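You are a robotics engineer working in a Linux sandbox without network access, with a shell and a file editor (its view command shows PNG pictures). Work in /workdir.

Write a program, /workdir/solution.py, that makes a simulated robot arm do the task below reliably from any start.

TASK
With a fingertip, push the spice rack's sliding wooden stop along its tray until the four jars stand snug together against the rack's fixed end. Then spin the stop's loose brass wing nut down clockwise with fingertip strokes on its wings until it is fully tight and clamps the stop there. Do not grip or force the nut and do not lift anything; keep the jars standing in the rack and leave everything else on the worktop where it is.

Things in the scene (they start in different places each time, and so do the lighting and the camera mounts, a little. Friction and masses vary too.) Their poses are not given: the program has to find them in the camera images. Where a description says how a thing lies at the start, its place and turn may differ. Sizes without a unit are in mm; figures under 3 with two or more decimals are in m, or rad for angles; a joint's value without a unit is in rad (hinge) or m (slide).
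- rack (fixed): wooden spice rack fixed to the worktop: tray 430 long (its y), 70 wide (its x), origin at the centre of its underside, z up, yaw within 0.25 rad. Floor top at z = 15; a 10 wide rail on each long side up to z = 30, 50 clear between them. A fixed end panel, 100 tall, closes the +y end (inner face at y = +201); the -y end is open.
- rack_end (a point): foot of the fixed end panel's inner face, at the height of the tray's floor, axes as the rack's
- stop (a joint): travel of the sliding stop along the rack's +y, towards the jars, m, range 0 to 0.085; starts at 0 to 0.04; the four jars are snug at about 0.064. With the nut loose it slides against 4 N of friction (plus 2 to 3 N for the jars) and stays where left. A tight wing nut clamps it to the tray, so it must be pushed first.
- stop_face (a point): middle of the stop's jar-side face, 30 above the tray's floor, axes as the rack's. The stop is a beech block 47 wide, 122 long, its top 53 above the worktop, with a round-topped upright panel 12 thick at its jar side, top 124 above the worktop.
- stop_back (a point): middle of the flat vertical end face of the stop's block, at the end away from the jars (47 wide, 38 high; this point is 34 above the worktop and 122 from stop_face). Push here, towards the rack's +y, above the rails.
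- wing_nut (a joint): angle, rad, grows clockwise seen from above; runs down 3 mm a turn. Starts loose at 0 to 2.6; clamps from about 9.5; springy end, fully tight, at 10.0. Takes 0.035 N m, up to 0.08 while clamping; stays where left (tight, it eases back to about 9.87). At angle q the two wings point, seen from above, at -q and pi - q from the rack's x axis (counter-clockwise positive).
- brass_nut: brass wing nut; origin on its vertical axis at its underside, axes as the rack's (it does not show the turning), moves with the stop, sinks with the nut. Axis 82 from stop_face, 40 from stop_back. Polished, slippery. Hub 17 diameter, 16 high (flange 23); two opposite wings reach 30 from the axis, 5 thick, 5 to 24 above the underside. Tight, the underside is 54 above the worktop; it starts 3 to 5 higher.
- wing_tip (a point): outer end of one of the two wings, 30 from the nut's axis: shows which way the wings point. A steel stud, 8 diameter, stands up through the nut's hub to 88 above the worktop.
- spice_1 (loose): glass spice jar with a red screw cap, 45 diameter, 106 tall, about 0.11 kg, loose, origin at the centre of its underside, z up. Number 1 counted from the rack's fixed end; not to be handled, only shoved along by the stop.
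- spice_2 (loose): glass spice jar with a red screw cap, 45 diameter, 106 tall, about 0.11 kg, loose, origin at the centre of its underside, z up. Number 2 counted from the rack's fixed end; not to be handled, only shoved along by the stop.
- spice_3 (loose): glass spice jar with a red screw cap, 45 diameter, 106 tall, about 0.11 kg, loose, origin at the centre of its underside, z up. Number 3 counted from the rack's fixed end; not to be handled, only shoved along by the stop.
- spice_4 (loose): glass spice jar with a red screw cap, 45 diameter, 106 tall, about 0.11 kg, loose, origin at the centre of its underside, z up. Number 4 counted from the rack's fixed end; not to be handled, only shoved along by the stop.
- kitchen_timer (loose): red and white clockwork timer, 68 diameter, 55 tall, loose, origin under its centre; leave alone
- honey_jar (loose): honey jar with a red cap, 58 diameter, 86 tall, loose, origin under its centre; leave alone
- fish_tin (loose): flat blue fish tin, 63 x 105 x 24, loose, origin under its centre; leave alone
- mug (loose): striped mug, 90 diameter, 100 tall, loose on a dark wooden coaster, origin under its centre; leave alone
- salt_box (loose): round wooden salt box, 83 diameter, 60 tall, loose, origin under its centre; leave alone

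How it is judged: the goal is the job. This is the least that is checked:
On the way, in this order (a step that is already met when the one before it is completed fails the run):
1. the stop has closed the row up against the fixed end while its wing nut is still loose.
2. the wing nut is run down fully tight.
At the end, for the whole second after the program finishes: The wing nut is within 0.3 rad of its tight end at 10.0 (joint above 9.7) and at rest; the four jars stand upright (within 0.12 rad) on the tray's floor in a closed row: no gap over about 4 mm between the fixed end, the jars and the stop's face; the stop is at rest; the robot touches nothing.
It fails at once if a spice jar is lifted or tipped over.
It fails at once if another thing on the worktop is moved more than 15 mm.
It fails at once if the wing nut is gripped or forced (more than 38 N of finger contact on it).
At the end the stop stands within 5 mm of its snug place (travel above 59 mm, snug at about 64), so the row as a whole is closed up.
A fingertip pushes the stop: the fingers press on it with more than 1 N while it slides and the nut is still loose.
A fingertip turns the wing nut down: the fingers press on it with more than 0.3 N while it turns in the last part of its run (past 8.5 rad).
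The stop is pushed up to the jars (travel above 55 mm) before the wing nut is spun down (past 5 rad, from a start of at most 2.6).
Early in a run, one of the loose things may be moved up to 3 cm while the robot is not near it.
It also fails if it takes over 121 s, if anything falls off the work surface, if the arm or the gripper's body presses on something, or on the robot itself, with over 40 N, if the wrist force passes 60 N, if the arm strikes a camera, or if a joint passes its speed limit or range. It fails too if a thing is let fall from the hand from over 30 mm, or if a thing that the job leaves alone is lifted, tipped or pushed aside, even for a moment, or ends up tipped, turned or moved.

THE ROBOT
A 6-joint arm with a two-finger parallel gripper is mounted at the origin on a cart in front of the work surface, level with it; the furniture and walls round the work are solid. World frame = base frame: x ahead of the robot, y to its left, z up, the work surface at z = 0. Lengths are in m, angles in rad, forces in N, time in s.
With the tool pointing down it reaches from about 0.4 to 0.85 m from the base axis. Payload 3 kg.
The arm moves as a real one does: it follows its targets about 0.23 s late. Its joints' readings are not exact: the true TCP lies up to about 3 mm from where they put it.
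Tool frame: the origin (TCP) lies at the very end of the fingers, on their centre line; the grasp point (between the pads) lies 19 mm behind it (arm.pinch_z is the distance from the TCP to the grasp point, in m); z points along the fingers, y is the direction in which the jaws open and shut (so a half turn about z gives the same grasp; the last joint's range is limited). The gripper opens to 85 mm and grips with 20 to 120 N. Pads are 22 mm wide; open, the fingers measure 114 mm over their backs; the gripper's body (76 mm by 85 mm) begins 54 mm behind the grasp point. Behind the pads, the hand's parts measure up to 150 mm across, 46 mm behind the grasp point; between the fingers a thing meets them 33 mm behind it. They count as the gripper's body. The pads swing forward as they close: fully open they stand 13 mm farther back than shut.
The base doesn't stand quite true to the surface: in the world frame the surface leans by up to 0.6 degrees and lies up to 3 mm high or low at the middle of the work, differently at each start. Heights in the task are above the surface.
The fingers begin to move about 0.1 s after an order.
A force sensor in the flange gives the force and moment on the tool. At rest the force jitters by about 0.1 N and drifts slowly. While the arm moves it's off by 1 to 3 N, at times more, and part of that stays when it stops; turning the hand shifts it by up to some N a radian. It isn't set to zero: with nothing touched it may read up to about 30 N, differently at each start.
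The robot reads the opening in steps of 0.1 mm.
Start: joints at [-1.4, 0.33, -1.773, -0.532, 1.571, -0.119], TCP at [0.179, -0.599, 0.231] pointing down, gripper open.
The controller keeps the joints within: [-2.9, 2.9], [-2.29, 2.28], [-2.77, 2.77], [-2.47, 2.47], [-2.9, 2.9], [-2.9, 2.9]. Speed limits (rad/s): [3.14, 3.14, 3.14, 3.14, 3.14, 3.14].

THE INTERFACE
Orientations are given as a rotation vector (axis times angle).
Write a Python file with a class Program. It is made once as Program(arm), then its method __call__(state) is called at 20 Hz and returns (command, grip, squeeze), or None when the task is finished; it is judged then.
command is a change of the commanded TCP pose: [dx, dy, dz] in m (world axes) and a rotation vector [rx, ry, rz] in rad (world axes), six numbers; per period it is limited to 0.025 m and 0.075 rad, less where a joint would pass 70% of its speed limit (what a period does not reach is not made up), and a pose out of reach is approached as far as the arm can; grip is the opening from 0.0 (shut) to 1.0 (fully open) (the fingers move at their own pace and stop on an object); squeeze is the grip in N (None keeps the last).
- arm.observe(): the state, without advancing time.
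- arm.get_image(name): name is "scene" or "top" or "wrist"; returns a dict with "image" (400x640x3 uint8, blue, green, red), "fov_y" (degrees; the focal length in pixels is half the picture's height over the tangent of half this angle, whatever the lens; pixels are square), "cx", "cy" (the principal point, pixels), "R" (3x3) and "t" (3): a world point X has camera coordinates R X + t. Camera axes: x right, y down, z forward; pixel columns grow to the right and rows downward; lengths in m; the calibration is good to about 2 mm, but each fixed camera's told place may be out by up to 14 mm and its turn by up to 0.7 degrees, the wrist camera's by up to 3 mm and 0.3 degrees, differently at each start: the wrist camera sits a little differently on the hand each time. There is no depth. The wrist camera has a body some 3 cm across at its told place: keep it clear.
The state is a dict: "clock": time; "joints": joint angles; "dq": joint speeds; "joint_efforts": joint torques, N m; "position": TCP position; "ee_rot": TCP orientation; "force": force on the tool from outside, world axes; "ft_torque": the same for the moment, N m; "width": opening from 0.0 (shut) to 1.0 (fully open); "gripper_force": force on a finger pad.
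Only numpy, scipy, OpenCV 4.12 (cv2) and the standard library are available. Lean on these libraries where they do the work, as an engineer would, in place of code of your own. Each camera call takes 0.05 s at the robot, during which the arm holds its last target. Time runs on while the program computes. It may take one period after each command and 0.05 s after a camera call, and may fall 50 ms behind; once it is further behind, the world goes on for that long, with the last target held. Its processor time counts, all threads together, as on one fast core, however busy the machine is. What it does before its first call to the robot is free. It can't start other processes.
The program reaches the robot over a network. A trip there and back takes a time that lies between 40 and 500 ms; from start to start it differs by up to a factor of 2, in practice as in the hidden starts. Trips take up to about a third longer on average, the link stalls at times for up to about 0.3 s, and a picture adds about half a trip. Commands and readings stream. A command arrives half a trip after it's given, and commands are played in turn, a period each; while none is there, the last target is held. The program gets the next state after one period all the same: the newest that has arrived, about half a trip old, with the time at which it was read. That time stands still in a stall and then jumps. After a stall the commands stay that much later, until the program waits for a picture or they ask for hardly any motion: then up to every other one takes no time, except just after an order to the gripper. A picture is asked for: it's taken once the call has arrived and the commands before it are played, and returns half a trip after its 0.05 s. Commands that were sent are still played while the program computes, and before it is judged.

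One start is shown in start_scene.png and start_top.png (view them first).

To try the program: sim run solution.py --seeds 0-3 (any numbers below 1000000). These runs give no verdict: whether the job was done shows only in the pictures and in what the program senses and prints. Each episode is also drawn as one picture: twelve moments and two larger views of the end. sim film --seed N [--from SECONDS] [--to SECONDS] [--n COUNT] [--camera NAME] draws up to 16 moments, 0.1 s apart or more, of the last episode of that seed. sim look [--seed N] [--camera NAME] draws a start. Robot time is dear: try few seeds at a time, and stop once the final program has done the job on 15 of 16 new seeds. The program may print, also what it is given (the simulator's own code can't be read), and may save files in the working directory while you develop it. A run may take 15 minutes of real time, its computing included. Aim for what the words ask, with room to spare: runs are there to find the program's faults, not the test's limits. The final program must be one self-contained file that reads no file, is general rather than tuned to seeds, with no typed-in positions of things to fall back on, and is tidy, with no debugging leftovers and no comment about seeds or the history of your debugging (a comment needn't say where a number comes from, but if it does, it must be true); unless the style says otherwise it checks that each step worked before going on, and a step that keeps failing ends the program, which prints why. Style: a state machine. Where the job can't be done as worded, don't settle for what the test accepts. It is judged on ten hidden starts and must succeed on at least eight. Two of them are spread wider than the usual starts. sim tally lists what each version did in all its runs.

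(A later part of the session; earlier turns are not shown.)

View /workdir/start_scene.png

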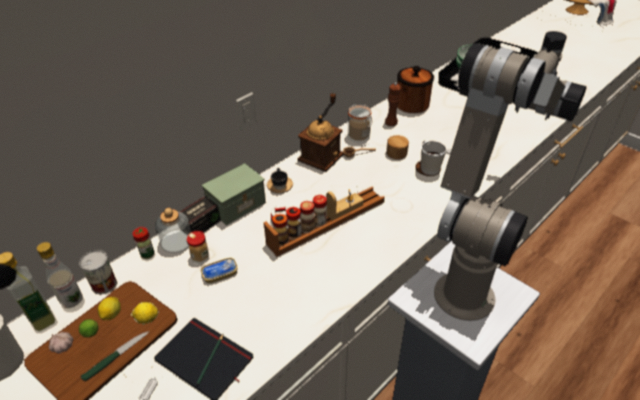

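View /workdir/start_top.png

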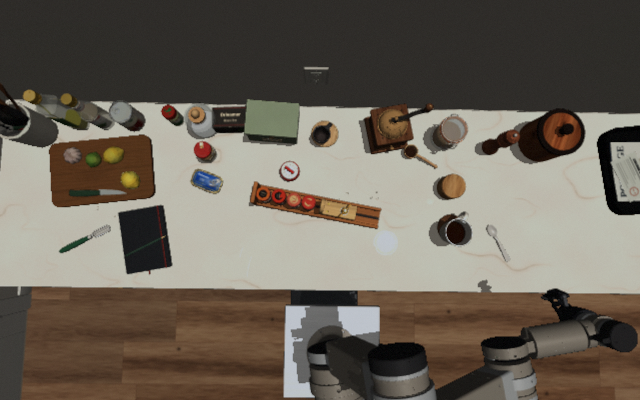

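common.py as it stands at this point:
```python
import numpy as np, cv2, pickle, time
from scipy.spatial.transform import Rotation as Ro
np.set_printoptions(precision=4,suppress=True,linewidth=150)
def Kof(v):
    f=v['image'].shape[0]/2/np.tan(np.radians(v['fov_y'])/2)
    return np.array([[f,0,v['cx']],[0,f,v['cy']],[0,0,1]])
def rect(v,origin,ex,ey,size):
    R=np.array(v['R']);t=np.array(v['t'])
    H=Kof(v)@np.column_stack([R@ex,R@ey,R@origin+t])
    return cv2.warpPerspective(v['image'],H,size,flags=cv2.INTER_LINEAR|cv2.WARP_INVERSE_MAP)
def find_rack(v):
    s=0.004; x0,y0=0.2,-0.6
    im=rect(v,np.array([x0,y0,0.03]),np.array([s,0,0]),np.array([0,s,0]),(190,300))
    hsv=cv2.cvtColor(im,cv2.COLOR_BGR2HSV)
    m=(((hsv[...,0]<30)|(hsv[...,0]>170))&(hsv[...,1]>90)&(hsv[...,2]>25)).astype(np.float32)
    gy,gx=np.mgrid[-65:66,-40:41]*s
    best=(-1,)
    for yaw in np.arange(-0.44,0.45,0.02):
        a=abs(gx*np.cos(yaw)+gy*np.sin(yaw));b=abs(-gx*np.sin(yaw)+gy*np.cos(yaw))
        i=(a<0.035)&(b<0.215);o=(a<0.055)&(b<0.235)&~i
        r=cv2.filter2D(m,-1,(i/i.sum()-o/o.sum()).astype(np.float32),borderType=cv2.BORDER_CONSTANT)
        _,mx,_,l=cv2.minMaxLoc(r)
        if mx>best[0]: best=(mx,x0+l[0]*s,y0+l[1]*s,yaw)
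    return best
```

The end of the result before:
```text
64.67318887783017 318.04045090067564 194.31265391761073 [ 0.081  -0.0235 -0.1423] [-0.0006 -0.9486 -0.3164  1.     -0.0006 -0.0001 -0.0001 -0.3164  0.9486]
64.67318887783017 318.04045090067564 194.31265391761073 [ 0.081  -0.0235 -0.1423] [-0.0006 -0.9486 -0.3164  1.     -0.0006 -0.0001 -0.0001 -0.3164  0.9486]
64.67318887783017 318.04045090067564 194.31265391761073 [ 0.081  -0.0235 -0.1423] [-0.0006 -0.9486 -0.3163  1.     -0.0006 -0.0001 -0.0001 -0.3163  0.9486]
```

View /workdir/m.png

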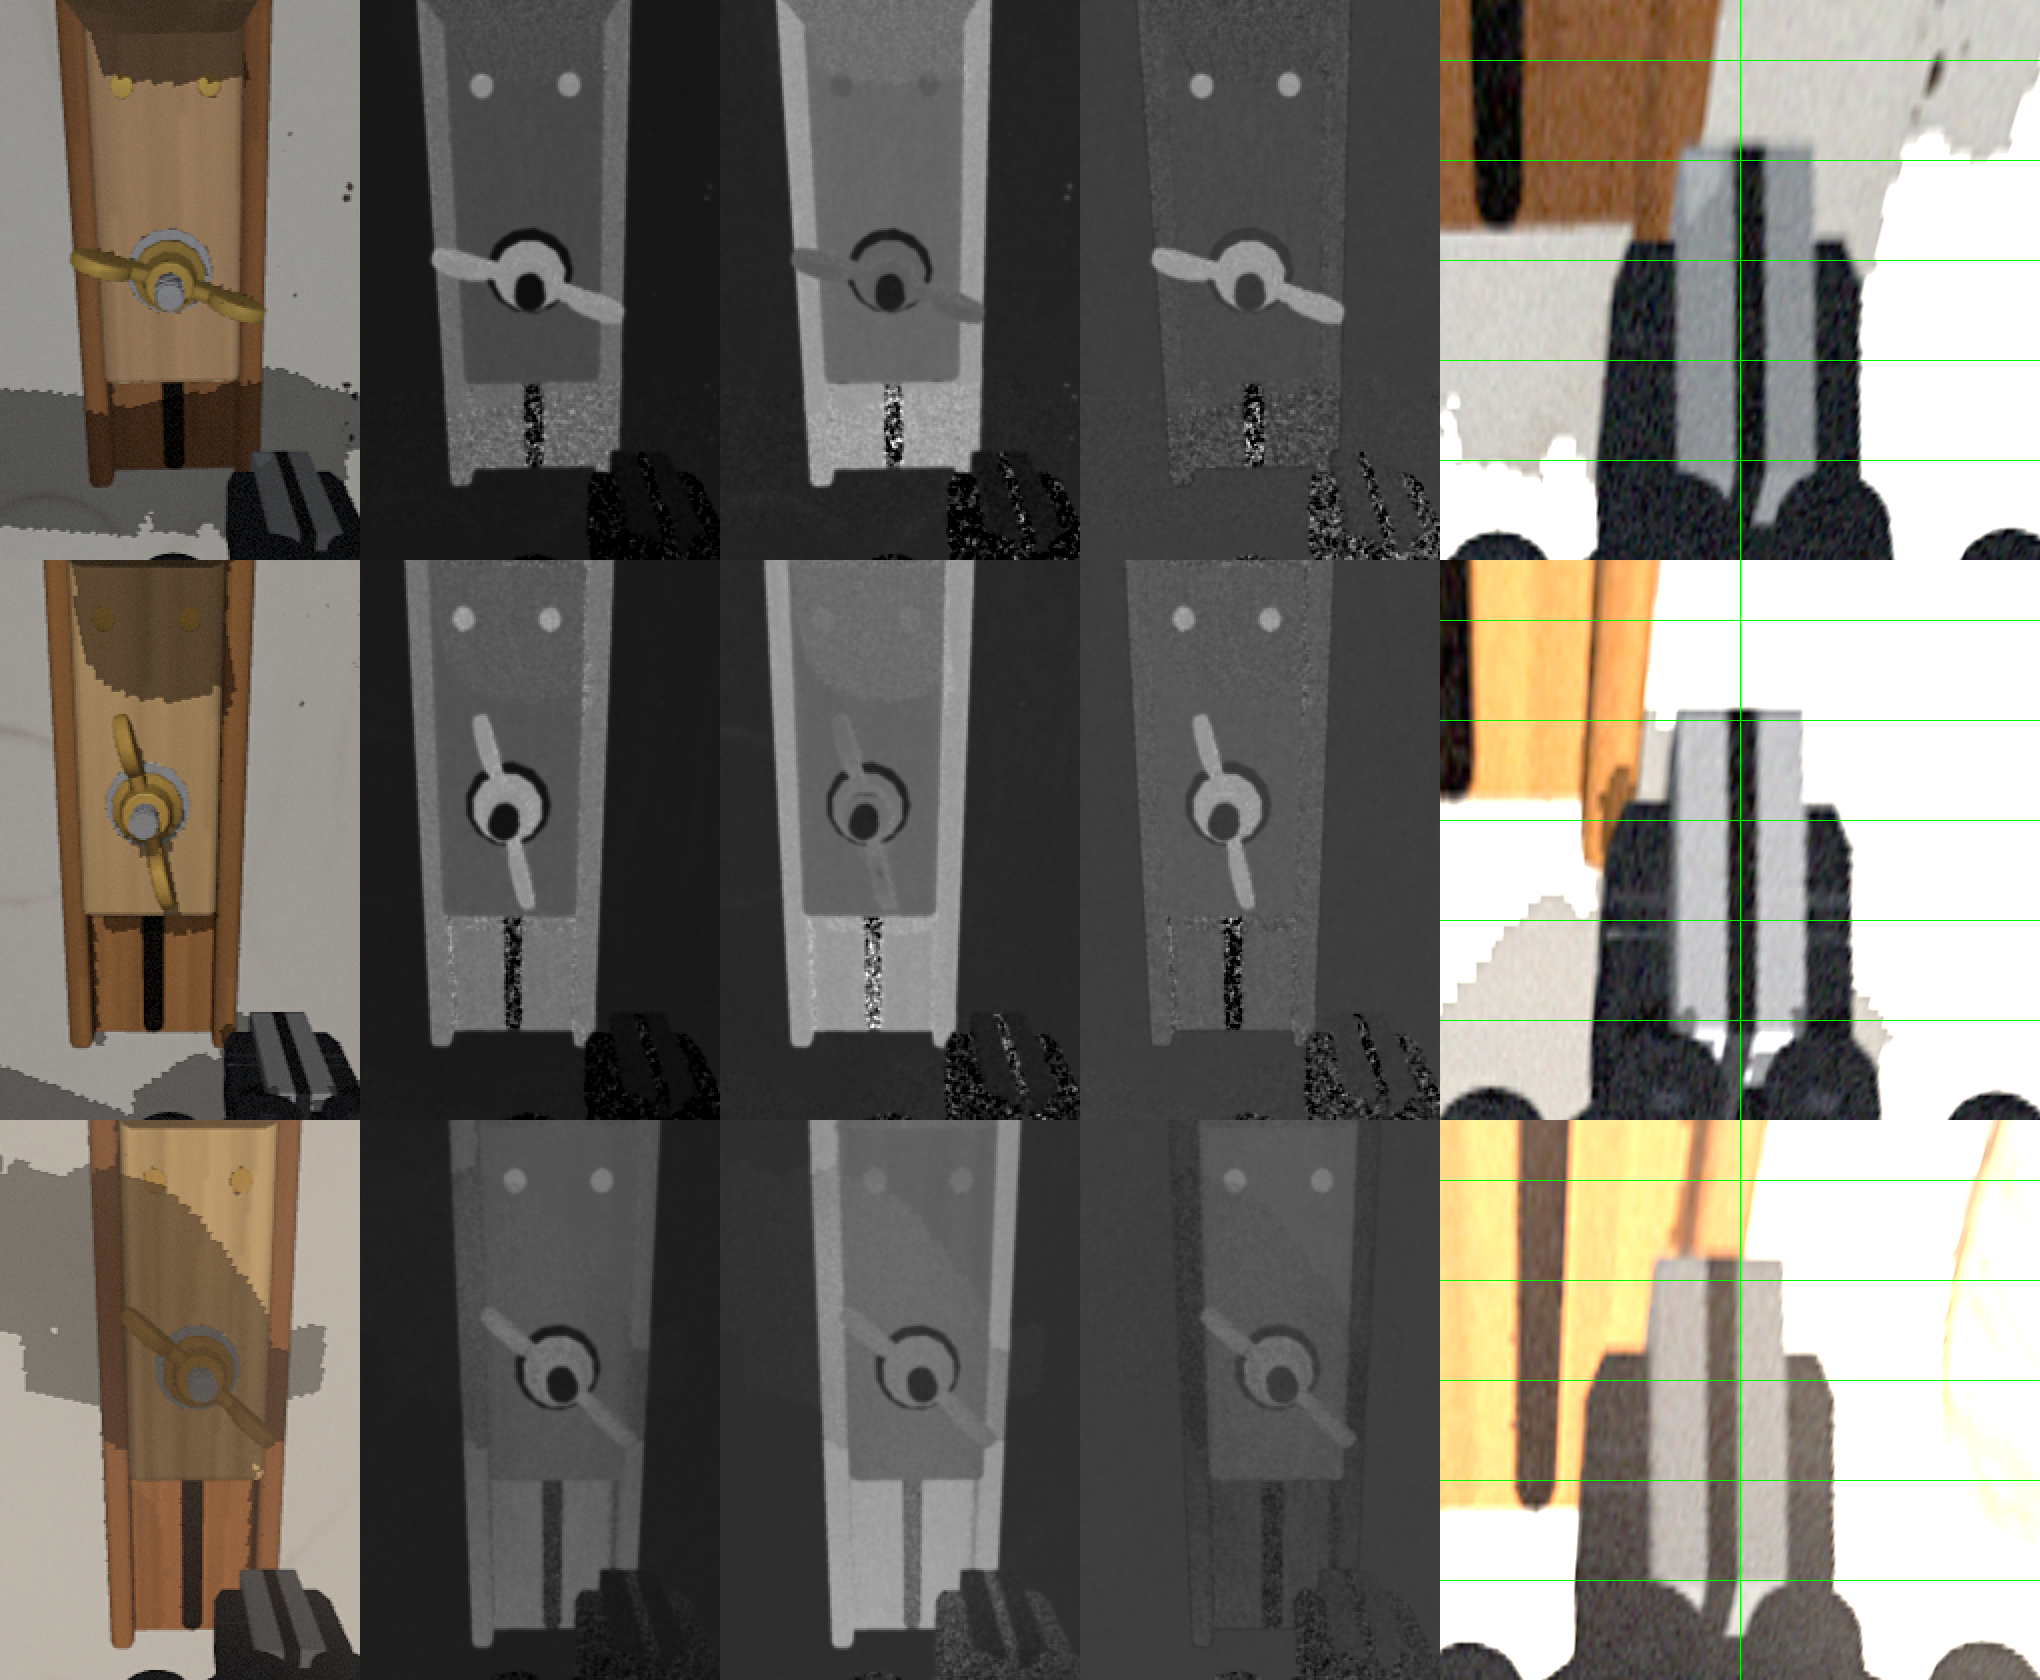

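```bash
cd /workdir; cat > an2.py <<'E'
from common import *
import glob
from scipy import ndimage as ni
rows=[]
for f in sorted(glob.glob('data/p1_*')):
    ims,log,r=pickle.load(open(f,'rb')); _,x,y,yaw=r
    ex=np.array([np.cos(yaw),np.sin(yaw),0]);ey=np.array([-np.sin(yaw),np.cos(yaw),0]);o=np.array([x,y,0])
    row=[];A=[];B=[]
    for v in ims[1:]:
        s=0.0005
        im=rect(v,o-0.06*ex+0.02*ey+[0,0,0.03],ex*s,-ey*s,(240,540)); row.append(im)
        L=np.log(cv2.GaussianBlur(im.astype(np.float32),(0,0),1)+4); w=L[...,2]-L[...,0]
        g=np.gradient(cv2.GaussianBlur(w,(1,15),0),axis=1)
        rr=np.arange(200,420,10);le=[];ri=[]
        for k in rr:
            on=np.where(w[k-3:k+4].mean(0)>0.55)[0]
            le.append(on[0]);ri.append(on[-1]+1)
        print('  width',(np.median(np.array(ri)-le))*s*1e3,'centre',np.polyfit(rr-300,(np.array(ri)+le)/2*0.5-60,1))
        L=np.log(cv2.GaussianBlur(v['image'].astype(np.float32),(0,0),0.7)+4); ye=2*L[...,1]-L[...,0]-L[...,2]
        sub=ye[:240,200:480]; th=(np.median(sub)+np.percentile(sub,99.7))/2
        m=sub>th; lab,n=ni.label(m); k=np.argmax(np.bincount(lab.ravel())[1:])+1; m=lab==k
        cy,cx=ni.center_of_mass(ni.binary_fill_holes(m)); cx+=200
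        R=np.array(v['R']);C=-R.T@v['t'];d=R.T@np.linalg.solve(Kof(v),[cx,cy,1]);d/=np.linalg.norm(d)
        P=np.eye(3)-np.outer(d,d);A.append(P);B.append(P@C)
        p=C+d*(0.07-C[2])/d[2]; print('nut@70',(p-o)@ex*1e3,(p-o)@ey*1e3)
    X=np.linalg.lstsq(np.vstack(A),np.hstack(B),rcond=None); print('tri',(X[0]-o)@ex,(X[0]-o)@ey,X[0][2],np.sqrt(X[1]))
    rows.append(np.hstack(row))
cv2.imwrite('m.png',np.vstack(rows))
E
python3 an2.py
```

View /workdir/m.png

```text
  width 68.0 centre [ 0.0092 -3.6598]
nut@70 -3.693437289201837 -129.31008093442176
  width 68.0 centre [ 0.009  -2.9425]
nut@70 -2.7939952686379903 -129.15111263666662
  width 68.5 centre [ 0.0098 -2.3898]
nut@70 -2.547041673730365 -128.93080904499135
  width 68.5 centre [ 0.0175 -2.0875]
nut@70 -3.153077582006807 -128.67410378721735
tri -0.0029860288090488227 -0.12936428374372386 0.06865196731925775 [0.0009]
  width 67.0 centre [-0.004  -9.7185]
nut@70 -9.566801541881993 -120.25176788391737
  width 67.0 centre [-0.0032 -9.325 ]
nut@70 -9.290735010187264 -119.8806866497848
  width 66.75 centre [-0.0026 -9.0895]
nut@70 -9.013733973612375 -119.59063021381225
  width 66.5 centre [ -0.0317 -11.2163]
nut@70 -12.823522446144118 -112.37520044483867
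tri -0.009828674280589176 -0.12380821387675803 0.042003012805355885 [0.003]
Traceback (most recent call last):
  File "/workdir/an2.py", line 17, in <module>
    le.append(on[0]);ri.append(on[-1]+1)
              ~~^^^
IndexError: index 0 is out of bounds for axis 0 with size 0
```

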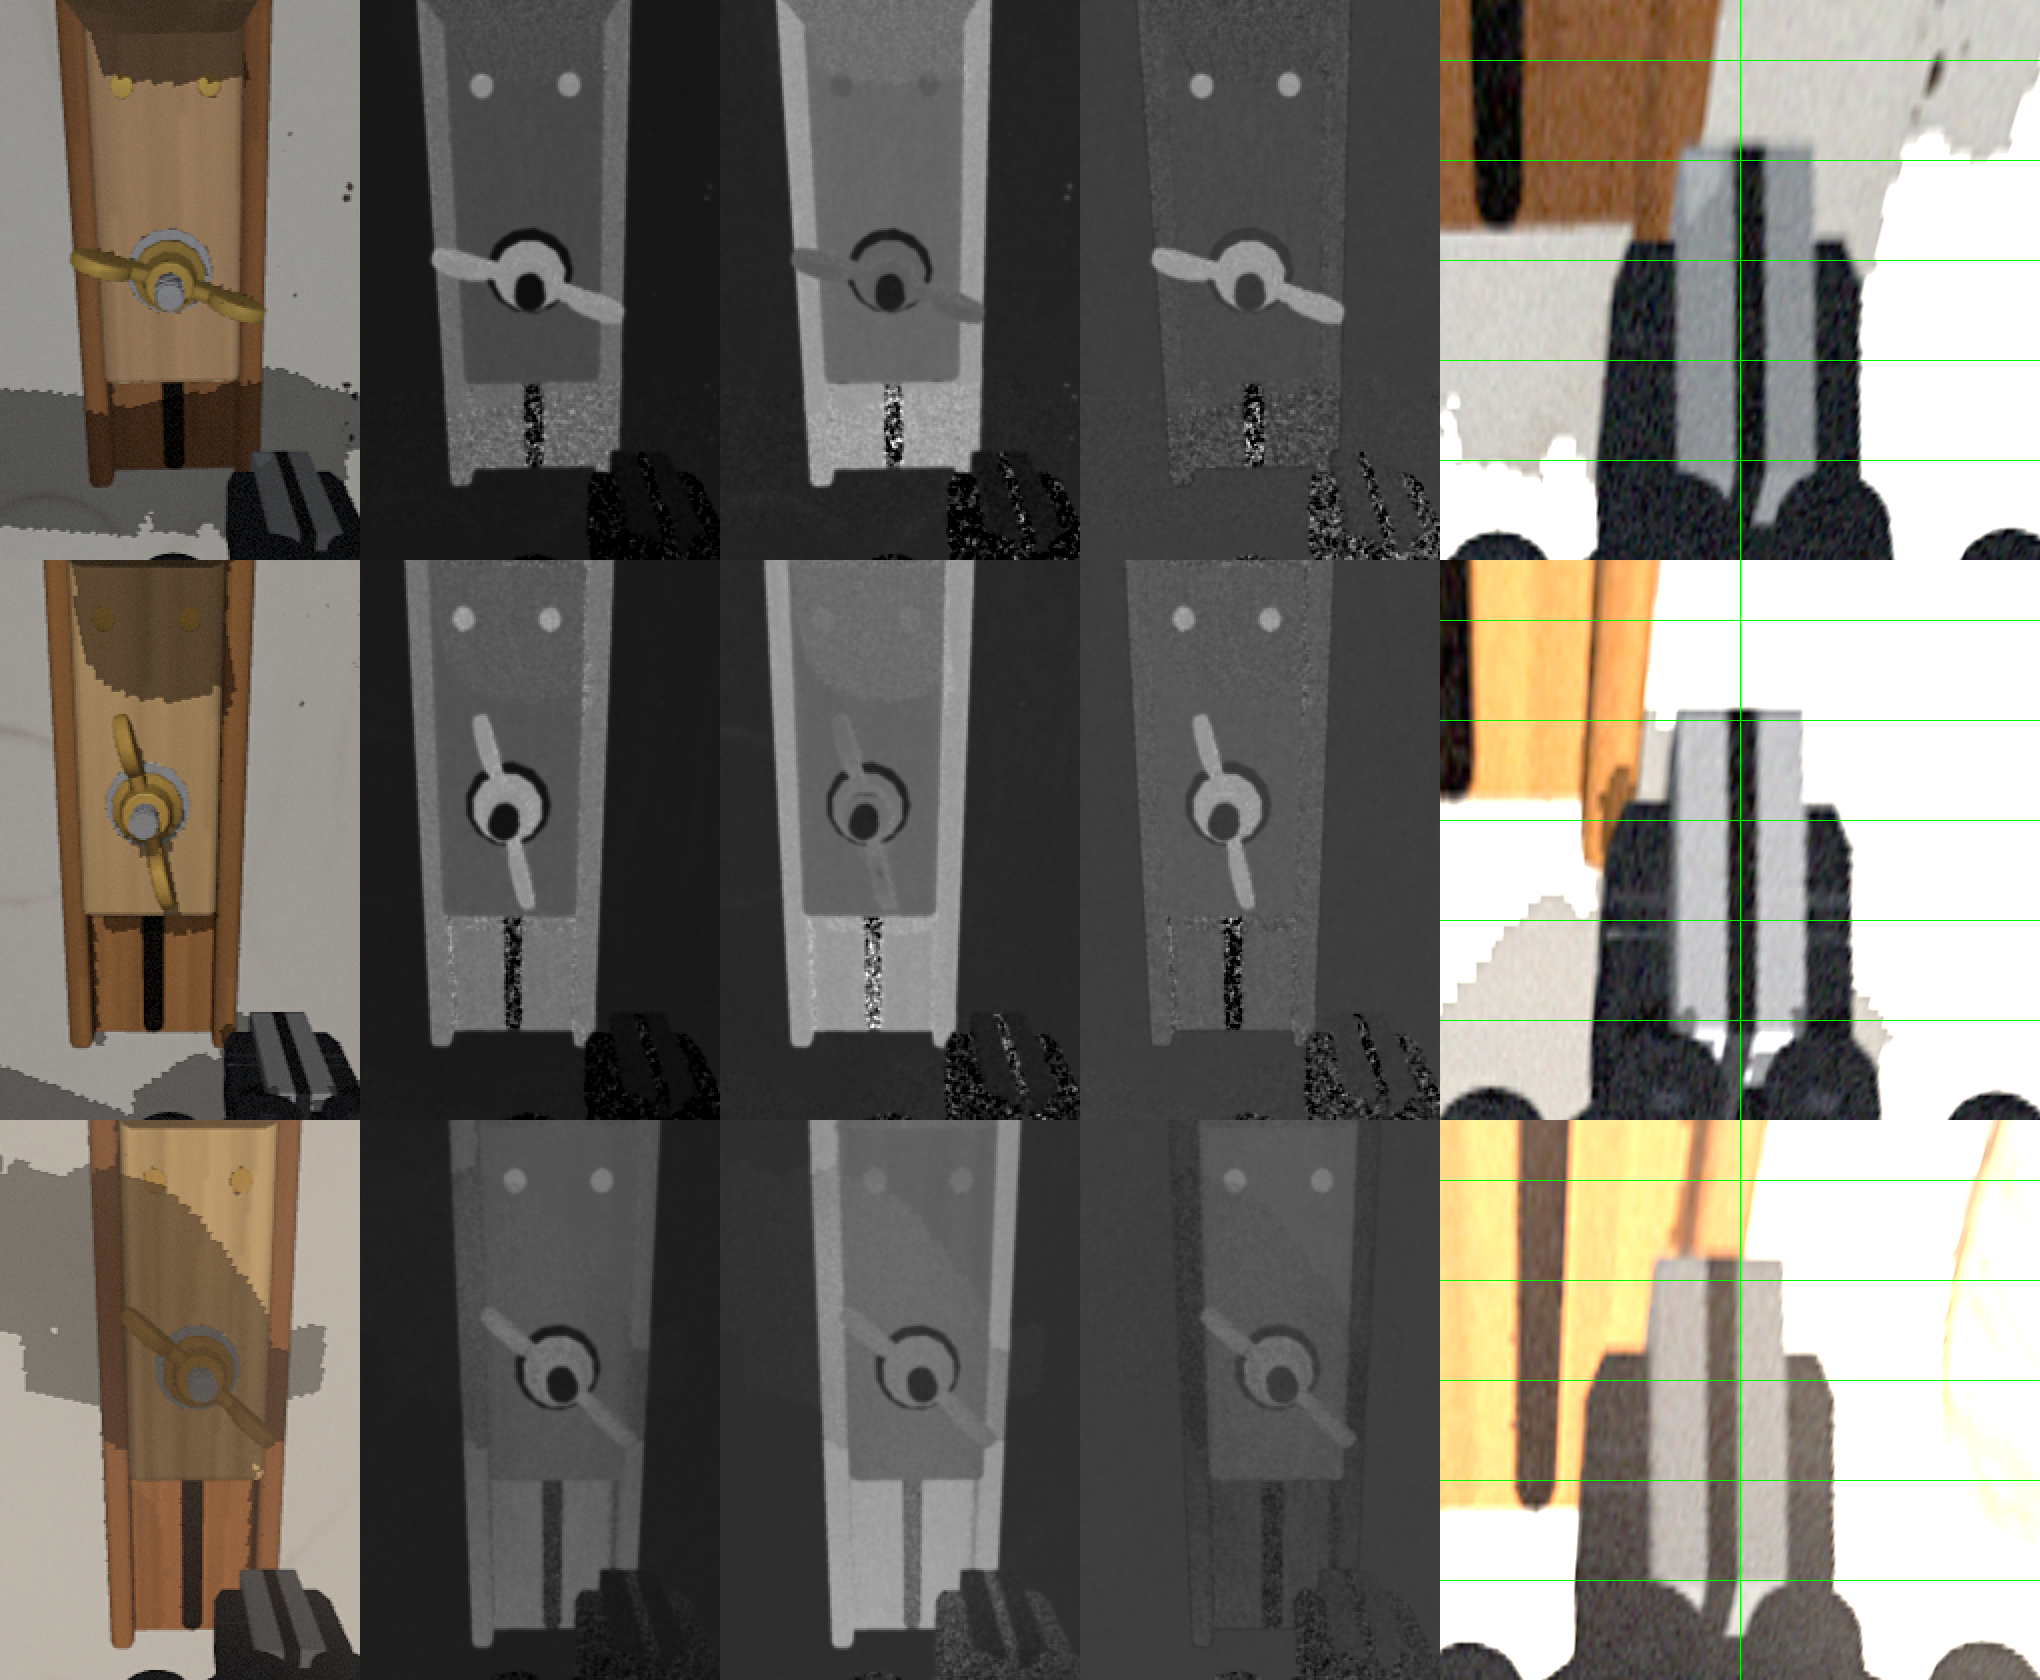

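```bash
cd /workdir; cat > solution.py <<'E'
"""Close up the spice rack's row of jars, then run the stop's wing nut down tight.

The shut gripper is used as one fingertip throughout. Program is a state machine: each
state is a generator that yields arm commands and returns the name of the next state.
Lengths are in m, angles in rad, forces in N. Places are in the rack's frame unless noted.
"""
from collections import Counter, namedtuple

import cv2
import numpy as np
from scipy.spatial.transform import Rotation

PERIOD = 0.05
TIME_LIMIT = 114.0
MAX_FAILURES = 3
SQUEEZE = 60.0

# The rack, the stop and the nut.
RACK_HALF_WIDTH, RACK_HALF_LENGTH = 0.035, 0.215
FLOOR_Z, RAIL_Z, WING_Z, STUD_Z = 0.015, 0.030, 0.072, 0.088
SNUG_TRAVEL, SNUG_TOLERANCE = 0.064, 0.004
AXIS_Y = -0.125                  # the nut's axis at zero travel
BACK_TO_AXIS = 0.040
WING_REACH, WING_HALF, FLANGE_RADIUS, STUD_RADIUS = 0.030, 0.0025, 0.0115, 0.004
START_ANGLE = 1.3                # middle of the range in which the nut starts
TIGHT_ANGLE, RESTING_TIGHT = 10.0, 9.76

# The fingertip and its moves.
PAD_HALF = np.array([0.007, 0.011])   # the shut pads, across and along the rack
SURVEY_Z, HOVER_Z, STROKE_Z, PUSH_Z = 0.23, 0.105, 0.064, 0.037
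PUSH_LEAN = 0.15                 # keeps the knuckles off the nut during the push
AXIS_GAP = 0.0165                # from the nut's axis to the pads during a stroke
TOUCH_FORCE, SNUG_FORCE, TIGHT_FORCE, BUMP_FORCE = 4.0, 18.0, 12.0, 22.0

Nut = namedtuple("Nut", "xy wing")


class StepFailed(Exception):
    """A step did not work; `retry` names the state to go on from."""

    def __init__(self, reason, retry=None):
        super().__init__(reason)
        self.retry = retry


def wrap_half_turn(angle):
    return (angle + np.pi / 2) % np.pi - np.pi / 2


class Frame:
    """An upright frame in the world."""

    def __init__(self, origin, yaw):
        self.origin, self.yaw = np.array(origin, float), yaw
        self.axes = Rotation.from_euler("z", yaw).as_matrix()

    def to_world(self, point):
        return self.origin + self.axes @ point

    def from_world(self, point):
        return self.axes.T @ (point - self.origin)


# ---------------------------------------------------------------------------- vision

def camera_centre(picture):
    return -np.asarray(picture["R"]).T @ picture["t"]


def plan_view(picture, frame, low, high, z, pixel):
    """Log colours of the frame's plane at height z; columns run along x, rows along y.

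    Differences of log colours hardly change with shadows or the strength of the light.
    """
    image, R = picture["image"], np.asarray(picture["R"])
    focal = image.shape[0] / 2 / np.tan(np.radians(picture["fov_y"]) / 2)
    K = np.array([[focal, 0, picture["cx"]], [0, focal, picture["cy"]], [0, 0, 1]])
    corner = R @ frame.to_world([*low, z]) + picture["t"]
    H = K @ np.column_stack([R @ frame.axes[:, :2] * pixel, corner])
    size = tuple(int(round(n)) + 1 for n in np.subtract(high, low) / pixel)
    plan = cv2.warpPerspective(image.astype(np.float32), H, size, borderMode=cv2.BORDER_REPLICATE,
                               flags=cv2.INTER_LINEAR | cv2.WARP_INVERSE_MAP)
    return cv2.split(np.log(plan + 6))


def wood_map(picture, frame, low, high, z, pixel):
    """0 on the pale worktop, rising to 1 on wood and other warm colours."""
    blue, _, red = plan_view(picture, frame, low, high, z, pixel)
    warmth = red - blue
    return np.clip((warmth - np.percentile(warmth, 25) - 0.1) / 0.3, 0, 1)


def best_match(plan, low, pixel, shape, half_size, angles):
    """Correlate shape(x, y), turned by each angle, with a plan: (score, centre, angle)."""
    half = np.round(np.divide(half_size, pixel)).astype(int)
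    y, x = np.mgrid[-half[1]:half[1] + 1, -half[0]:half[0] + 1] * pixel
    matches = []
    for angle in angles:
        c, s = np.cos(angle), np.sin(angle)
        template = shape(c * x + s * y, c * y - s * x).astype(np.float32)
        _, score, _, at = cv2.minMaxLoc(cv2.matchTemplate(plan, template, cv2.TM_CCOEFF_NORMED))
        matches.append((score, low + (half + at) * pixel, angle))
    return max(matches, key=lambda match: match[0])


def soft(margin, pixel):
    """Cover of a pixel that lies `margin` inside a shape's edge."""
    return np.clip(margin / pixel + 0.5, 0, 1)


def find_rack(picture):
    """The rack's rough frame, from the top camera."""
    pixel, low, high = 0.005, np.array([0.15, -0.6]), np.array([0.95, 0.7])

    def outline(x, y):
        margin = np.minimum(RACK_HALF_WIDTH - abs(x), RACK_HALF_LENGTH - abs(y))
        return 2 * soft(margin, pixel) - soft(margin + 0.03, pixel)

    plan = wood_map(picture, Frame(np.zeros(3), 0.0), low, high, RAIL_Z, pixel)
    score, centre, yaw = best_match(plan, low, pixel, outline, (0.14, 0.25), np.arange(-0.45, 0.46, 0.03))
    if score < 0.3:
        raise StepFailed("the top camera does not show the rack")
    return Frame([*centre, 0.0], yaw)


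def refine_rack(picture, rough):
    """The rack's frame, from a wrist picture of its rails and its open end."""
    pixel, low, high = 0.001, np.array([-0.09, -0.17]), np.array([0.09, 0.0])

    def rails(x, y):
        return soft(RACK_HALF_WIDTH - 0.001 - abs(x), 2 * pixel)

    plan = wood_map(picture, rough, low, high, RAIL_Z, pixel)
    score, centre, turn = best_match(plan, low, pixel, rails, (0.05, 0.08), np.arange(-0.07, 0.071, 0.007))
    if score < 0.7:
        raise StepFailed("the wrist camera does not show the rack's rails")
    along = Frame(rough.to_world([*centre, 0.0]), rough.yaw + turn)
    along = Frame(along.to_world([0.0, -centre[1], 0.0]), along.yaw)

    # The floor ends where the strips beside its dark slot stop being wood.
    low, high = np.array([-0.05, -0.265]), np.array([0.05, -0.165])
    plan = wood_map(picture, along, low, high, FLOOR_Z, pixel)
    x = low[0] + np.arange(plan.shape[1]) * pixel
    profile = plan[:, (abs(x) > 0.008) & (abs(x) < 0.020)].mean(axis=1)
    rise = np.convolve(profile, np.repeat([1, -1], 6) / 6, "valid")
    if rise.max() < 0.4:
        raise StepFailed("the wrist camera does not show the rack's open end")
    open_end = low[1] + (rise.argmax() + 5.5) * pixel
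    return Frame(along.to_world([0.0, open_end + RACK_HALF_LENGTH, 0.0]), along.yaw)


def find_nut(picture, rack):
    """The nut's axis and the direction of its wings (give or take a half turn)."""
    def match(low, high, pixel, angles):
        def outline(x, y):
            radius = np.hypot(x, y)
            wings = np.minimum(WING_HALF - abs(y), WING_REACH - abs(x))
            return soft(np.minimum(np.maximum(wings, FLANGE_RADIUS - 0.001 - radius), radius - STUD_RADIUS), 0.0015)

        blue, green, red = plan_view(picture, rack, low, high, WING_Z, pixel)
        yellowness = 2 * green - blue - red
        brass = np.maximum(yellowness - np.median(yellowness), 0)
        return best_match(brass, low, pixel, outline, (0.033, 0.033), angles)

    _, xy, wing = match(np.array([-0.045, AXIS_Y - 0.05]), np.array([0.045, AXIS_Y + 0.125]),
                        0.0015, np.arange(0, np.pi, 0.1))
    score, xy, wing = match(xy - 0.036, xy + 0.036, 0.0005, wing + np.arange(-0.1, 0.101, 0.01))
    if score < 0.5:
        raise StepFailed("the wrist camera does not show the wing nut")
    return Nut(xy, wing)


# ---------------------------------------------------------------------------- paths

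def spaced(points, step):
    """Points at even steps along a polyline, both ends included."""
    points = np.asarray(points, float)
    run = np.r_[0, np.cumsum(np.linalg.norm(np.diff(points, axis=0), axis=1))]
    at = np.linspace(0, run[-1], int(np.ceil(run[-1] / step)) + 1)
    return np.column_stack([np.interp(at, run, column) for column in points.T])


class Track:
    """The fingertip's clockwise way round the nut, with the pads AXIS_GAP from its axis.

    Strokes push a wing through the half circle on the rack's -x side, from 3 pi / 2 to
    pi / 2. There it moves towards the jars, so a stroke cannot drag the loose stop back.
    """

    def __init__(self):
        turn = np.linspace(2.4 * np.pi, 0.4 * np.pi, 200)
        normal = np.column_stack([np.cos(turn), np.sin(turn)])
        self.points = spaced(AXIS_GAP * normal + PAD_HALF * np.sign(normal), 0.0005)
        centre = self.points @ [1, 1j]
        self.bearing = np.unwrap(np.angle(centre)) + 2 * np.pi
        corners = PAD_HALF * np.array([[1, 1], [-1, 1], [-1, -1], [1, -1], [1, 1]])
        pads = centre[:, None] + spaced(corners, 0.0005) @ [1, 1j]
        ahead = np.arcsin(WING_HALF / abs(pads)) - np.angle(pads / centre[:, None])
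        self.pushed_wing = self.bearing - np.where(abs(pads) < WING_REACH - 0.001, ahead, 0).max(axis=1)

    def behind(self, wing):
        """Index of the point in the gap behind a wing, where the fingertip can come down."""
        return int(np.argmin(abs(self.bearing - wing - 1.4)))

    def pushing(self, wing):
        """Index of the point at which the fingertip has pushed a wing to this direction."""
        return int(np.argmin(abs(self.pushed_wing - wing)))


# ---------------------------------------------------------------------------- program

class Program:
    def __init__(self, arm):
        self.arm = arm
        self.track = Track()
        self.states = {
            "FIND_RACK": self.locate_rack, "SURVEY": self.survey, "TOUCH_STUD": self.touch_stud,
            "PUSH_STOP": self.push_stop, "CHECK_ROW": self.check_row, "STROKE": self.stroke,
            "CHECK_STROKE": self.check_stroke, "TIGHTEN": self.tighten,
            "CHECK_TIGHT": self.check_tight, "WITHDRAW": self.withdraw,
        }
        self.machine = self.run()
        self.state = None
        self.target = None            # commanded world x, y, z, heading and lean of the hand
        self.rack = None
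        self.survey_picture = None
        self.nut = None
        self.nut_angle = START_ANGLE  # as last seen
        self.aimed_angle = None       # where the last stroke should have left it
        self.force_zero = np.zeros(3)

    def __call__(self, state):
        self.state = state
        command = next(self.machine, None)
        return None if command is None else (command, 0.0, SQUEEZE)

    def run(self):
        x_axis = Rotation.from_rotvec(self.state["ee_rot"]).apply([1, 0, 0])
        self.target = np.r_[self.state["position"], np.arctan2(x_axis[1], x_axis[0]), 0.0]
        failures = Counter()
        name = "FIND_RACK"
        while name != "DONE":
            try:
                if self.state["clock"] > TIME_LIMIT and name != "WITHDRAW":
                    self.say(f"giving up: out of time before {name}")
                    name = "WITHDRAW"
                name = yield from self.states[name]()
            except StepFailed as failure:
                failures[name] += 1
                self.say(f"{name} failed: {failure}")
                if name == "WITHDRAW":
                    return
                if failures[name] < MAX_FAILURES:
                    name = failure.retry or name
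                else:
                    self.say(f"giving up: {name} failed {MAX_FAILURES} times")
                    name = "WITHDRAW"

    def say(self, text):
        print(f"{self.state['clock']:6.1f} s  {text}")

    # ------------------------------------------------------------------------ states

    def locate_rack(self):
        yield np.zeros(6)
        self.rack = find_rack(self.arm.get_image("top"))
        return "SURVEY"

    def survey(self):
        camera = np.array([0.0, -0.11])
        yield from self.move([*(camera - self.camera_offset()), SURVEY_Z], speed=0.3)
        yield from self.settle()
        self.survey_picture = self.arm.get_image("wrist")
        self.rack = refine_rack(self.survey_picture, self.rack)
        self.nut = find_nut(self.survey_picture, self.rack)
        return "TOUCH_STUD"

    def touch_stud(self):
        """Feel the top of the stud, which gives the rack's true height."""
        yield from self.look_at_nut()
        yield from self.move([*self.nut.xy, HOVER_Z])
        yield from self.move([*self.nut.xy, STUD_Z + 0.008], speed=0.03)
        yield from self.zero_force()
        touched = yield from self.creep([self.place(), [*self.nut.xy, STUD_Z - 0.009]], TOUCH_FORCE)
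        error = self.rack.from_world(self.state["position"])[2] - STUD_Z
        yield from self.rise()
        if not touched:
            raise StepFailed("the fingertip did not meet the stud")
        axis = self.rack.to_world([*self.nut.xy, 0.0])
        self.rack = refine_rack(self.survey_picture, Frame(self.rack.to_world([0, 0, error]), self.rack.yaw))
        self.nut = self.nut._replace(xy=self.rack.from_world(axis)[:2])
        self.say(f"rack found {error * 1000:+.1f} mm high; {self.summary()}")
        return "PUSH_STOP"

    def push_stop(self):
        def fingertip(travel, z=PUSH_Z):
            return [self.nut.xy[0], AXIS_Y + travel - BACK_TO_AXIS - PAD_HALF[1], z]

        start = self.travel() - 0.012
        yield from self.rise()
        yield from self.move(fingertip(start, HOVER_Z), lean=PUSH_LEAN)
        yield from self.zero_force()
        yield from self.slide([self.place(), fingertip(start)], 0.05, lean=PUSH_LEAN)
        yield from self.zero_force()
        yield from self.slide([self.place(), fingertip(max(start, SNUG_TRAVEL - 0.006))], 0.018, lean=PUSH_LEAN)
        snug = yield from self.creep([self.place(), fingertip(SNUG_TRAVEL + 0.012)], SNUG_FORCE, lean=PUSH_LEAN)
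        yield from self.move(self.place() - [0, 0.012, 0], speed=0.03, lean=PUSH_LEAN)
        yield from self.rise()
        self.nut = self.nut._replace(xy=np.array([self.nut.xy[0], AXIS_Y + SNUG_TRAVEL]))
        if not snug:
            raise StepFailed("the stop did not come up against the jars")
        return "CHECK_ROW"

    def check_row(self):
        yield from self.look_at_nut()
        if abs(self.travel() - SNUG_TRAVEL) > SNUG_TOLERANCE:
            raise StepFailed(f"the row is not closed: {self.summary()}", retry="PUSH_STOP")
        self.say(f"row closed; {self.summary()}")
        return "STROKE"

    def stroke(self):
        """Carry one wing round to point at the jars."""
        wing = self.next_wing()
        self.aimed_angle = self.nut_angle + wing - np.pi / 2
        path = self.stroke_path(self.track.behind(wing), self.track.pushing(np.pi / 2))
        yield from self.come_down(path[0])
        yield from self.slide(path, 0.04, retry="CHECK_STROKE")
        yield from self.let_go(path)
        return "CHECK_STROKE"

    def check_stroke(self):
        yield from self.look_at_nut(self.aimed_angle)
        self.say(f"stroke made; {self.summary()}")
        return "TIGHTEN" if self.nut_angle + self.next_wing() - np.pi / 2 > 9.3 else "STROKE"

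    def tighten(self):
        """The last stroke: slow at its end, until the nut resists."""
        wing = self.next_wing()
        tight = wing - (TIGHT_ANGLE - self.nut_angle)
        start, slow = self.track.behind(wing), self.track.pushing(tight + 0.45)
        path = self.stroke_path(start, slow)
        yield from self.come_down(path[0])
        yield from self.slide(path, 0.025)
        felt = yield from self.creep(self.stroke_path(slow, self.track.pushing(tight - 0.6)), TIGHT_FORCE)
        yield from self.let_go(path)
        if not felt:
            raise StepFailed("the nut did not resist")
        return "CHECK_TIGHT"

    def check_tight(self):
        yield from self.look_at_nut(TIGHT_ANGLE)
        if self.nut_angle < RESTING_TIGHT:
            raise StepFailed(f"the nut is not tight: {self.summary()}", retry="TIGHTEN")
        self.say(f"done; {self.summary()}")
        return "WITHDRAW"

    def withdraw(self):
        if self.rack is not None:
            yield from self.rise(SURVEY_Z)
            yield from self.settle()
        return "DONE"

    # ------------------------------------------------------------------------ the nut

    def travel(self):
        return self.nut.xy[1] - AXIS_Y

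    def summary(self):
        return f"stop at {self.travel() * 1000:.1f} mm, nut at {self.nut_angle:.2f} rad"

    def look_at_nut(self, expected=None):
        """Measure the nut from straight above, where its height does not matter."""
        yield from self.rise()
        yield from self.move([*(self.nut.xy - self.camera_offset()), HOVER_Z])
        yield from self.settle()
        self.nut = find_nut(self.arm.get_image("wrist"), self.rack)
        expected = self.nut_angle if expected is None else expected
        self.nut_angle = expected + wrap_half_turn(-self.nut.wing - expected)

    def camera_offset(self):
        return np.array([-0.0235, 0.081])

    def next_wing(self):
        """Direction of the wing that has the most of the stroke's half circle before it."""
        return np.pi + 0.5 + wrap_half_turn(-self.nut_angle - np.pi - 0.5)

    def stroke_path(self, first, last):
        xy = self.nut.xy + self.track.points[first:last + 1]
        return np.column_stack([xy, np.full(len(xy), STROKE_Z)])

    def come_down(self, place):
        yield from self.move([*place[:2], HOVER_Z])
        yield from self.zero_force()
        yield from self.slide([self.place(), place], 0.04)

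    def let_go(self, path):
        """Back off the wing along the stroke, then lift the fingertip clear."""
        here = self.place()
        distance = np.linalg.norm(self.track.points + self.nut.xy - here[:2], axis=1)
        back = self.stroke_path(max(distance.argmin() - 14, 0), distance.argmin())[0]
        yield from self.move(back, speed=0.02)
        yield from self.rise()

    # ------------------------------------------------------------------------ motion

    def place(self):
        """Where the fingertip has been told to be."""
        return self.rack.from_world(self.target[:3])

    def pose(self, place, lean):
        """The hand's pose for a place: jaws across the rack, camera on the jars' side."""
        return np.r_[self.rack.to_world(place), self.rack.yaw + np.pi / 2, lean]

    def command(self, pose):
        old, new = (Rotation.from_euler("ZYX", [p[3], -p[4], np.pi]) for p in (self.target, pose))
        change = np.r_[pose[:3] - self.target[:3], (new * old.inv()).as_rotvec()]
        self.target = pose
        return change

    def move(self, place, speed=0.12, lean=0.0):
        """A smooth straight move through free space."""
        start, end = self.target, self.pose(place, lean)
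        seconds = max(np.linalg.norm(end[:3] - start[:3]) / speed, abs(end[3:] - start[3:]).max() / 0.85, 0.3)
        for phase in np.linspace(0, np.pi, int(seconds / PERIOD) + 2)[1:]:
            yield self.command(start + (end - start) * (1 - np.cos(phase)) / 2)

    def rise(self, z=HOVER_Z):
        here = self.place()
        if here[2] < z - 0.001:
            yield from self.move([*here[:2], z], speed=0.1, lean=self.target[4])

    def slide(self, path, speed, lean=0.0, retry=None):
        """Follow a path among the things at a steady speed; turn back at a bump."""
        points = spaced(path, speed * PERIOD)
        for i, place in enumerate(points):
            if self.force() > BUMP_FORCE:
                for back in points[:i][::-1][:20]:
                    yield self.command(self.pose(back, lean))
                yield from self.rise()
                raise StepFailed("the fingertip bumped into something", retry)
            yield self.command(self.pose(place, lean))

    def creep(self, path, force, lean=0.0):
        """Follow a path slowly until the force is felt; returns whether it was."""
        for place in spaced(path, 0.002 * PERIOD):
            if self.force() > force:
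                yield from self.settle()
                return True
            yield self.command(self.pose(place, lean))
        return False

    def settle(self):
        """Wait until the readings show the arm at rest at its target."""
        calm = 0
        for _ in range(40):
            yield np.zeros(6)
            near = np.linalg.norm(self.state["position"] - self.target[:3]) < 0.002
            calm = calm + 1 if near and abs(np.asarray(self.state["dq"])).max() < 0.012 else 0
            if calm == 3:
                return

    def zero_force(self):
        yield from self.settle()
        self.force_zero = np.array(self.state["force"])

    def force(self):
        return np.linalg.norm(self.state["force"] - self.force_zero)
E
cat > vt.py <<'E'
import sys,glob,pickle,time,numpy as np,cv2
import solution as S
np.set_printoptions(precision=4,suppress=True,linewidth=150)
bm=S.best_match; sc=[]
def w(*a):
    r=bm(*a); sc.append(round(r[0],2)); return r
S.best_match=w
for f in sorted(glob.glob('data/p1_*')):
    ims,log,r=pickle.load(open(f,'rb')); t=time.process_time()
    ro=S.find_rack(ims[0]); print(f,ro.origin,ro.yaw,sc,time.process_time()-t); sc.clear()
    for v in ims[1:3]:
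        t=time.process_time(); ra=S.refine_rack(v,ro); print('  ',ra.origin,ra.yaw,sc,time.process_time()-t); sc.clear()
    for v in ims[1:]:
        t=time.process_time(); n=S.find_nut(v,ra); print('    ',n.xy,n.wing,sc,time.process_time()-t); sc.clear()
T=S.Track()
print(np.c_[T.points*1e3,np.degrees(T.bearing),np.degrees(T.pushed_wing)][::12])
E
python3 vt.py
```

```text
data/p1_2146305.pkl [0.495 0.07  0.   ] -0.2400000000000002 [0.73] 0.046509648000000015
   [0.4874 0.0641 0.    ] -0.24000000000000016 [0.93] 0.030148540999999973
   [0.4884 0.0639 0.    ] -0.24000000000000016 [0.93] 0.029670344999999987
     [-0.0005 -0.1205] 2.8200000000000003 [0.8, 0.82] 0.0449187310000001
     [ 0.0005 -0.1205] 2.8200000000000003 [0.77, 0.8] 0.04488681900000002
     [ 0.0005 -0.12  ] 2.8200000000000003 [0.76, 0.78] 0.05067031099999997
     [ 0.0005 -0.1195] 2.81 [0.65, 0.66] 0.05218746399999996
data/p1_2146312.pkl [ 0.46  -0.065  0.   ] -0.21000000000000024 [0.77] 0.03231563100000012
   [ 0.4485 -0.0733  0.    ] -0.20300000000000018 [0.94] 0.03138706200000008
   [ 0.449  -0.0734  0.    ] -0.2100000000000002 [0.94] 0.030086484000000135
     [ 0.     -0.1095] 1.82 [0.84, 0.87] 0.043859117
     [ 0.0005 -0.1095] 1.81 [0.83, 0.86] 0.04405606999999989
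     [ 0.0005 -0.1095] 1.81 [0.78, 0.85] 0.04438180699999994
     [-0.001 -0.106] 1.82 [0.67, 0.76] 0.045143162000000014
data/p1_2146314.pkl [ 0.375 -0.025  0.   ] -0.060000000000000386 [1.0] 0.031197831999999925
Traceback (most recent call last):
  File "/workdir/vt.py", line 12, in <module>
    t=time.process_time(); ra=S.refine_rack(v,ro); print('  ',ra.origin,ra.yaw,sc,time.process_time()-t); sc.clear()
                              ~~~~~~~~~~~~~^^^^^^
  File "/workdir/solution.py", line 136, in refine_rack
    raise StepFailed("the wrist camera does not show the rack's rails")
solution.StepFailed: the wrist camera does not show the rack's rails
```

```bash
cd /workdir; python3 - <<'E'
s=open('solution.py').read()
old=s[s.index("    matches = []\n"):s.index("def soft(")]
new='''    matches = []
    for angle in angles:
        c, s = np.cos(angle), np.sin(angle)
        template = shape(c * x + s * y, c * y - s * x).astype(np.float32)
        template = (template - template.mean()) / template.std()
        _, peak, _, at = cv2.minMaxLoc(cv2.matchTemplate(plan, template, cv2.TM_CCORR))
        matches.append((peak / template.size, at, angle))
    peak, (column, row), angle = max(matches)
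    patch = plan[row:row + x.shape[0], column:column + x.shape[1]]
    return peak / (patch.std() + 1e-3), low + (half + (column, row)) * pixel, angle


'''
s=s.replace(old,new)
open('solution.py','w').write(s)
E
python3 vt.py
cat > devtail.py <<'E'

import pickle, time
_P = Program
class Program(_P):
    def __init__(self, arm):
        self.pics=[]; self.log=[]; self.name=''; outer=self
        class A:
            def get_image(s,n):
                p=arm.get_image(n); outer.pics.append((n,outer.name,outer.state['clock'],p)); return p
        super().__init__(A())
        for k,f in list(self.states.items()):
            def g(k=k,f=f):
                self.name=k
                return (yield from f())
            self.states[k]=g
    def __call__(self, st):
        r=super().__call__(st)
        self.log.append((self.name,st,self.target.copy(),self.force_zero.copy()))
        if r is None:
            for n in ('top',): self.arm.get_image(n)
            fn='data/r_%d.pkl'%(time.time()*100%1e9); print(fn)
            pickle.dump(dict(pics=self.pics,log=self.log,rack=(self.rack.origin,self.rack.yaw) if self.rack else None,nut=tuple(self.nut) if self.nut else None),open(fn,'wb'))
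        return r
E
```

```text
data/p1_2146305.pkl [0.495 0.07  0.   ] -0.2400000000000002 [np.float32(0.73)] 0.059456146999999904
   [0.4874 0.0641 0.    ] -0.24000000000000016 [np.float32(0.93)] 0.03835881600000002
   [0.4884 0.0639 0.    ] -0.24000000000000016 [np.float32(0.93)] 0.03681869500000001
     [-0.0005 -0.1205] 2.8200000000000003 [np.float32(0.79), np.float32(0.81)] 0.05607529500000008
     [ 0.0005 -0.1205] 2.8200000000000003 [np.float32(0.77), np.float32(0.79)] 0.05442960799999996
     [ 0.0005 -0.12  ] 2.8200000000000003 [np.float32(0.75), np.float32(0.78)] 0.05545950600000005
     [ 0.001 -0.12 ] 2.81 [np.float32(0.64), np.float32(0.65)] 0.05563947399999991
data/p1_2146312.pkl [ 0.46  -0.065  0.   ] -0.21000000000000024 [np.float32(0.76)] 0.03677251300000006
   [ 0.4485 -0.0733  0.    ] -0.20300000000000018 [np.float32(0.94)] 0.03672685600000003
   [ 0.449  -0.0734  0.    ] -0.2100000000000002 [np.float32(0.94)] 0.03681776799999992
     [ 0.     -0.1095] 1.82 [np.float32(0.83), np.float32(0.86)] 0.05598489200000012
     [ 0.0005 -0.1095] 1.81 [np.float32(0.82), np.float32(0.85)] 0.05676900699999998
     [ 0.0005 -0.1095] 1.81 [np.float32(0.77), np.float32(0.84)] 0.05734706599999995
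     [-0.001  -0.1065] 1.82 [np.float32(0.66), np.float32(0.76)] 0.05517518600000004
data/p1_2146314.pkl [0.565 0.205 0.   ] 0.20999999999999935 [np.float32(0.7)] 0.036669900000000144
   [0.5757 0.1792 0.    ] 0.22399999999999942 [np.float32(0.92)] 0.037657309999999944
   [0.5755 0.1801 0.    ] 0.22399999999999942 [np.float32(0.92)] 0.035749902000000056
Traceback (most recent call last):
  File "/workdir/vt.py", line 14, in <module>
    t=time.process_time(); n=S.find_nut(v,ra); print('    ',n.xy,n.wing,sc,time.process_time()-t); sc.clear()
                             ~~~~~~~~~~^^^^^^
  File "/workdir/solution.py", line 172, in find_nut
    raise StepFailed("the wrist camera does not show the wing nut")
solution.StepFailed: the wrist camera does not show the wing nut
```

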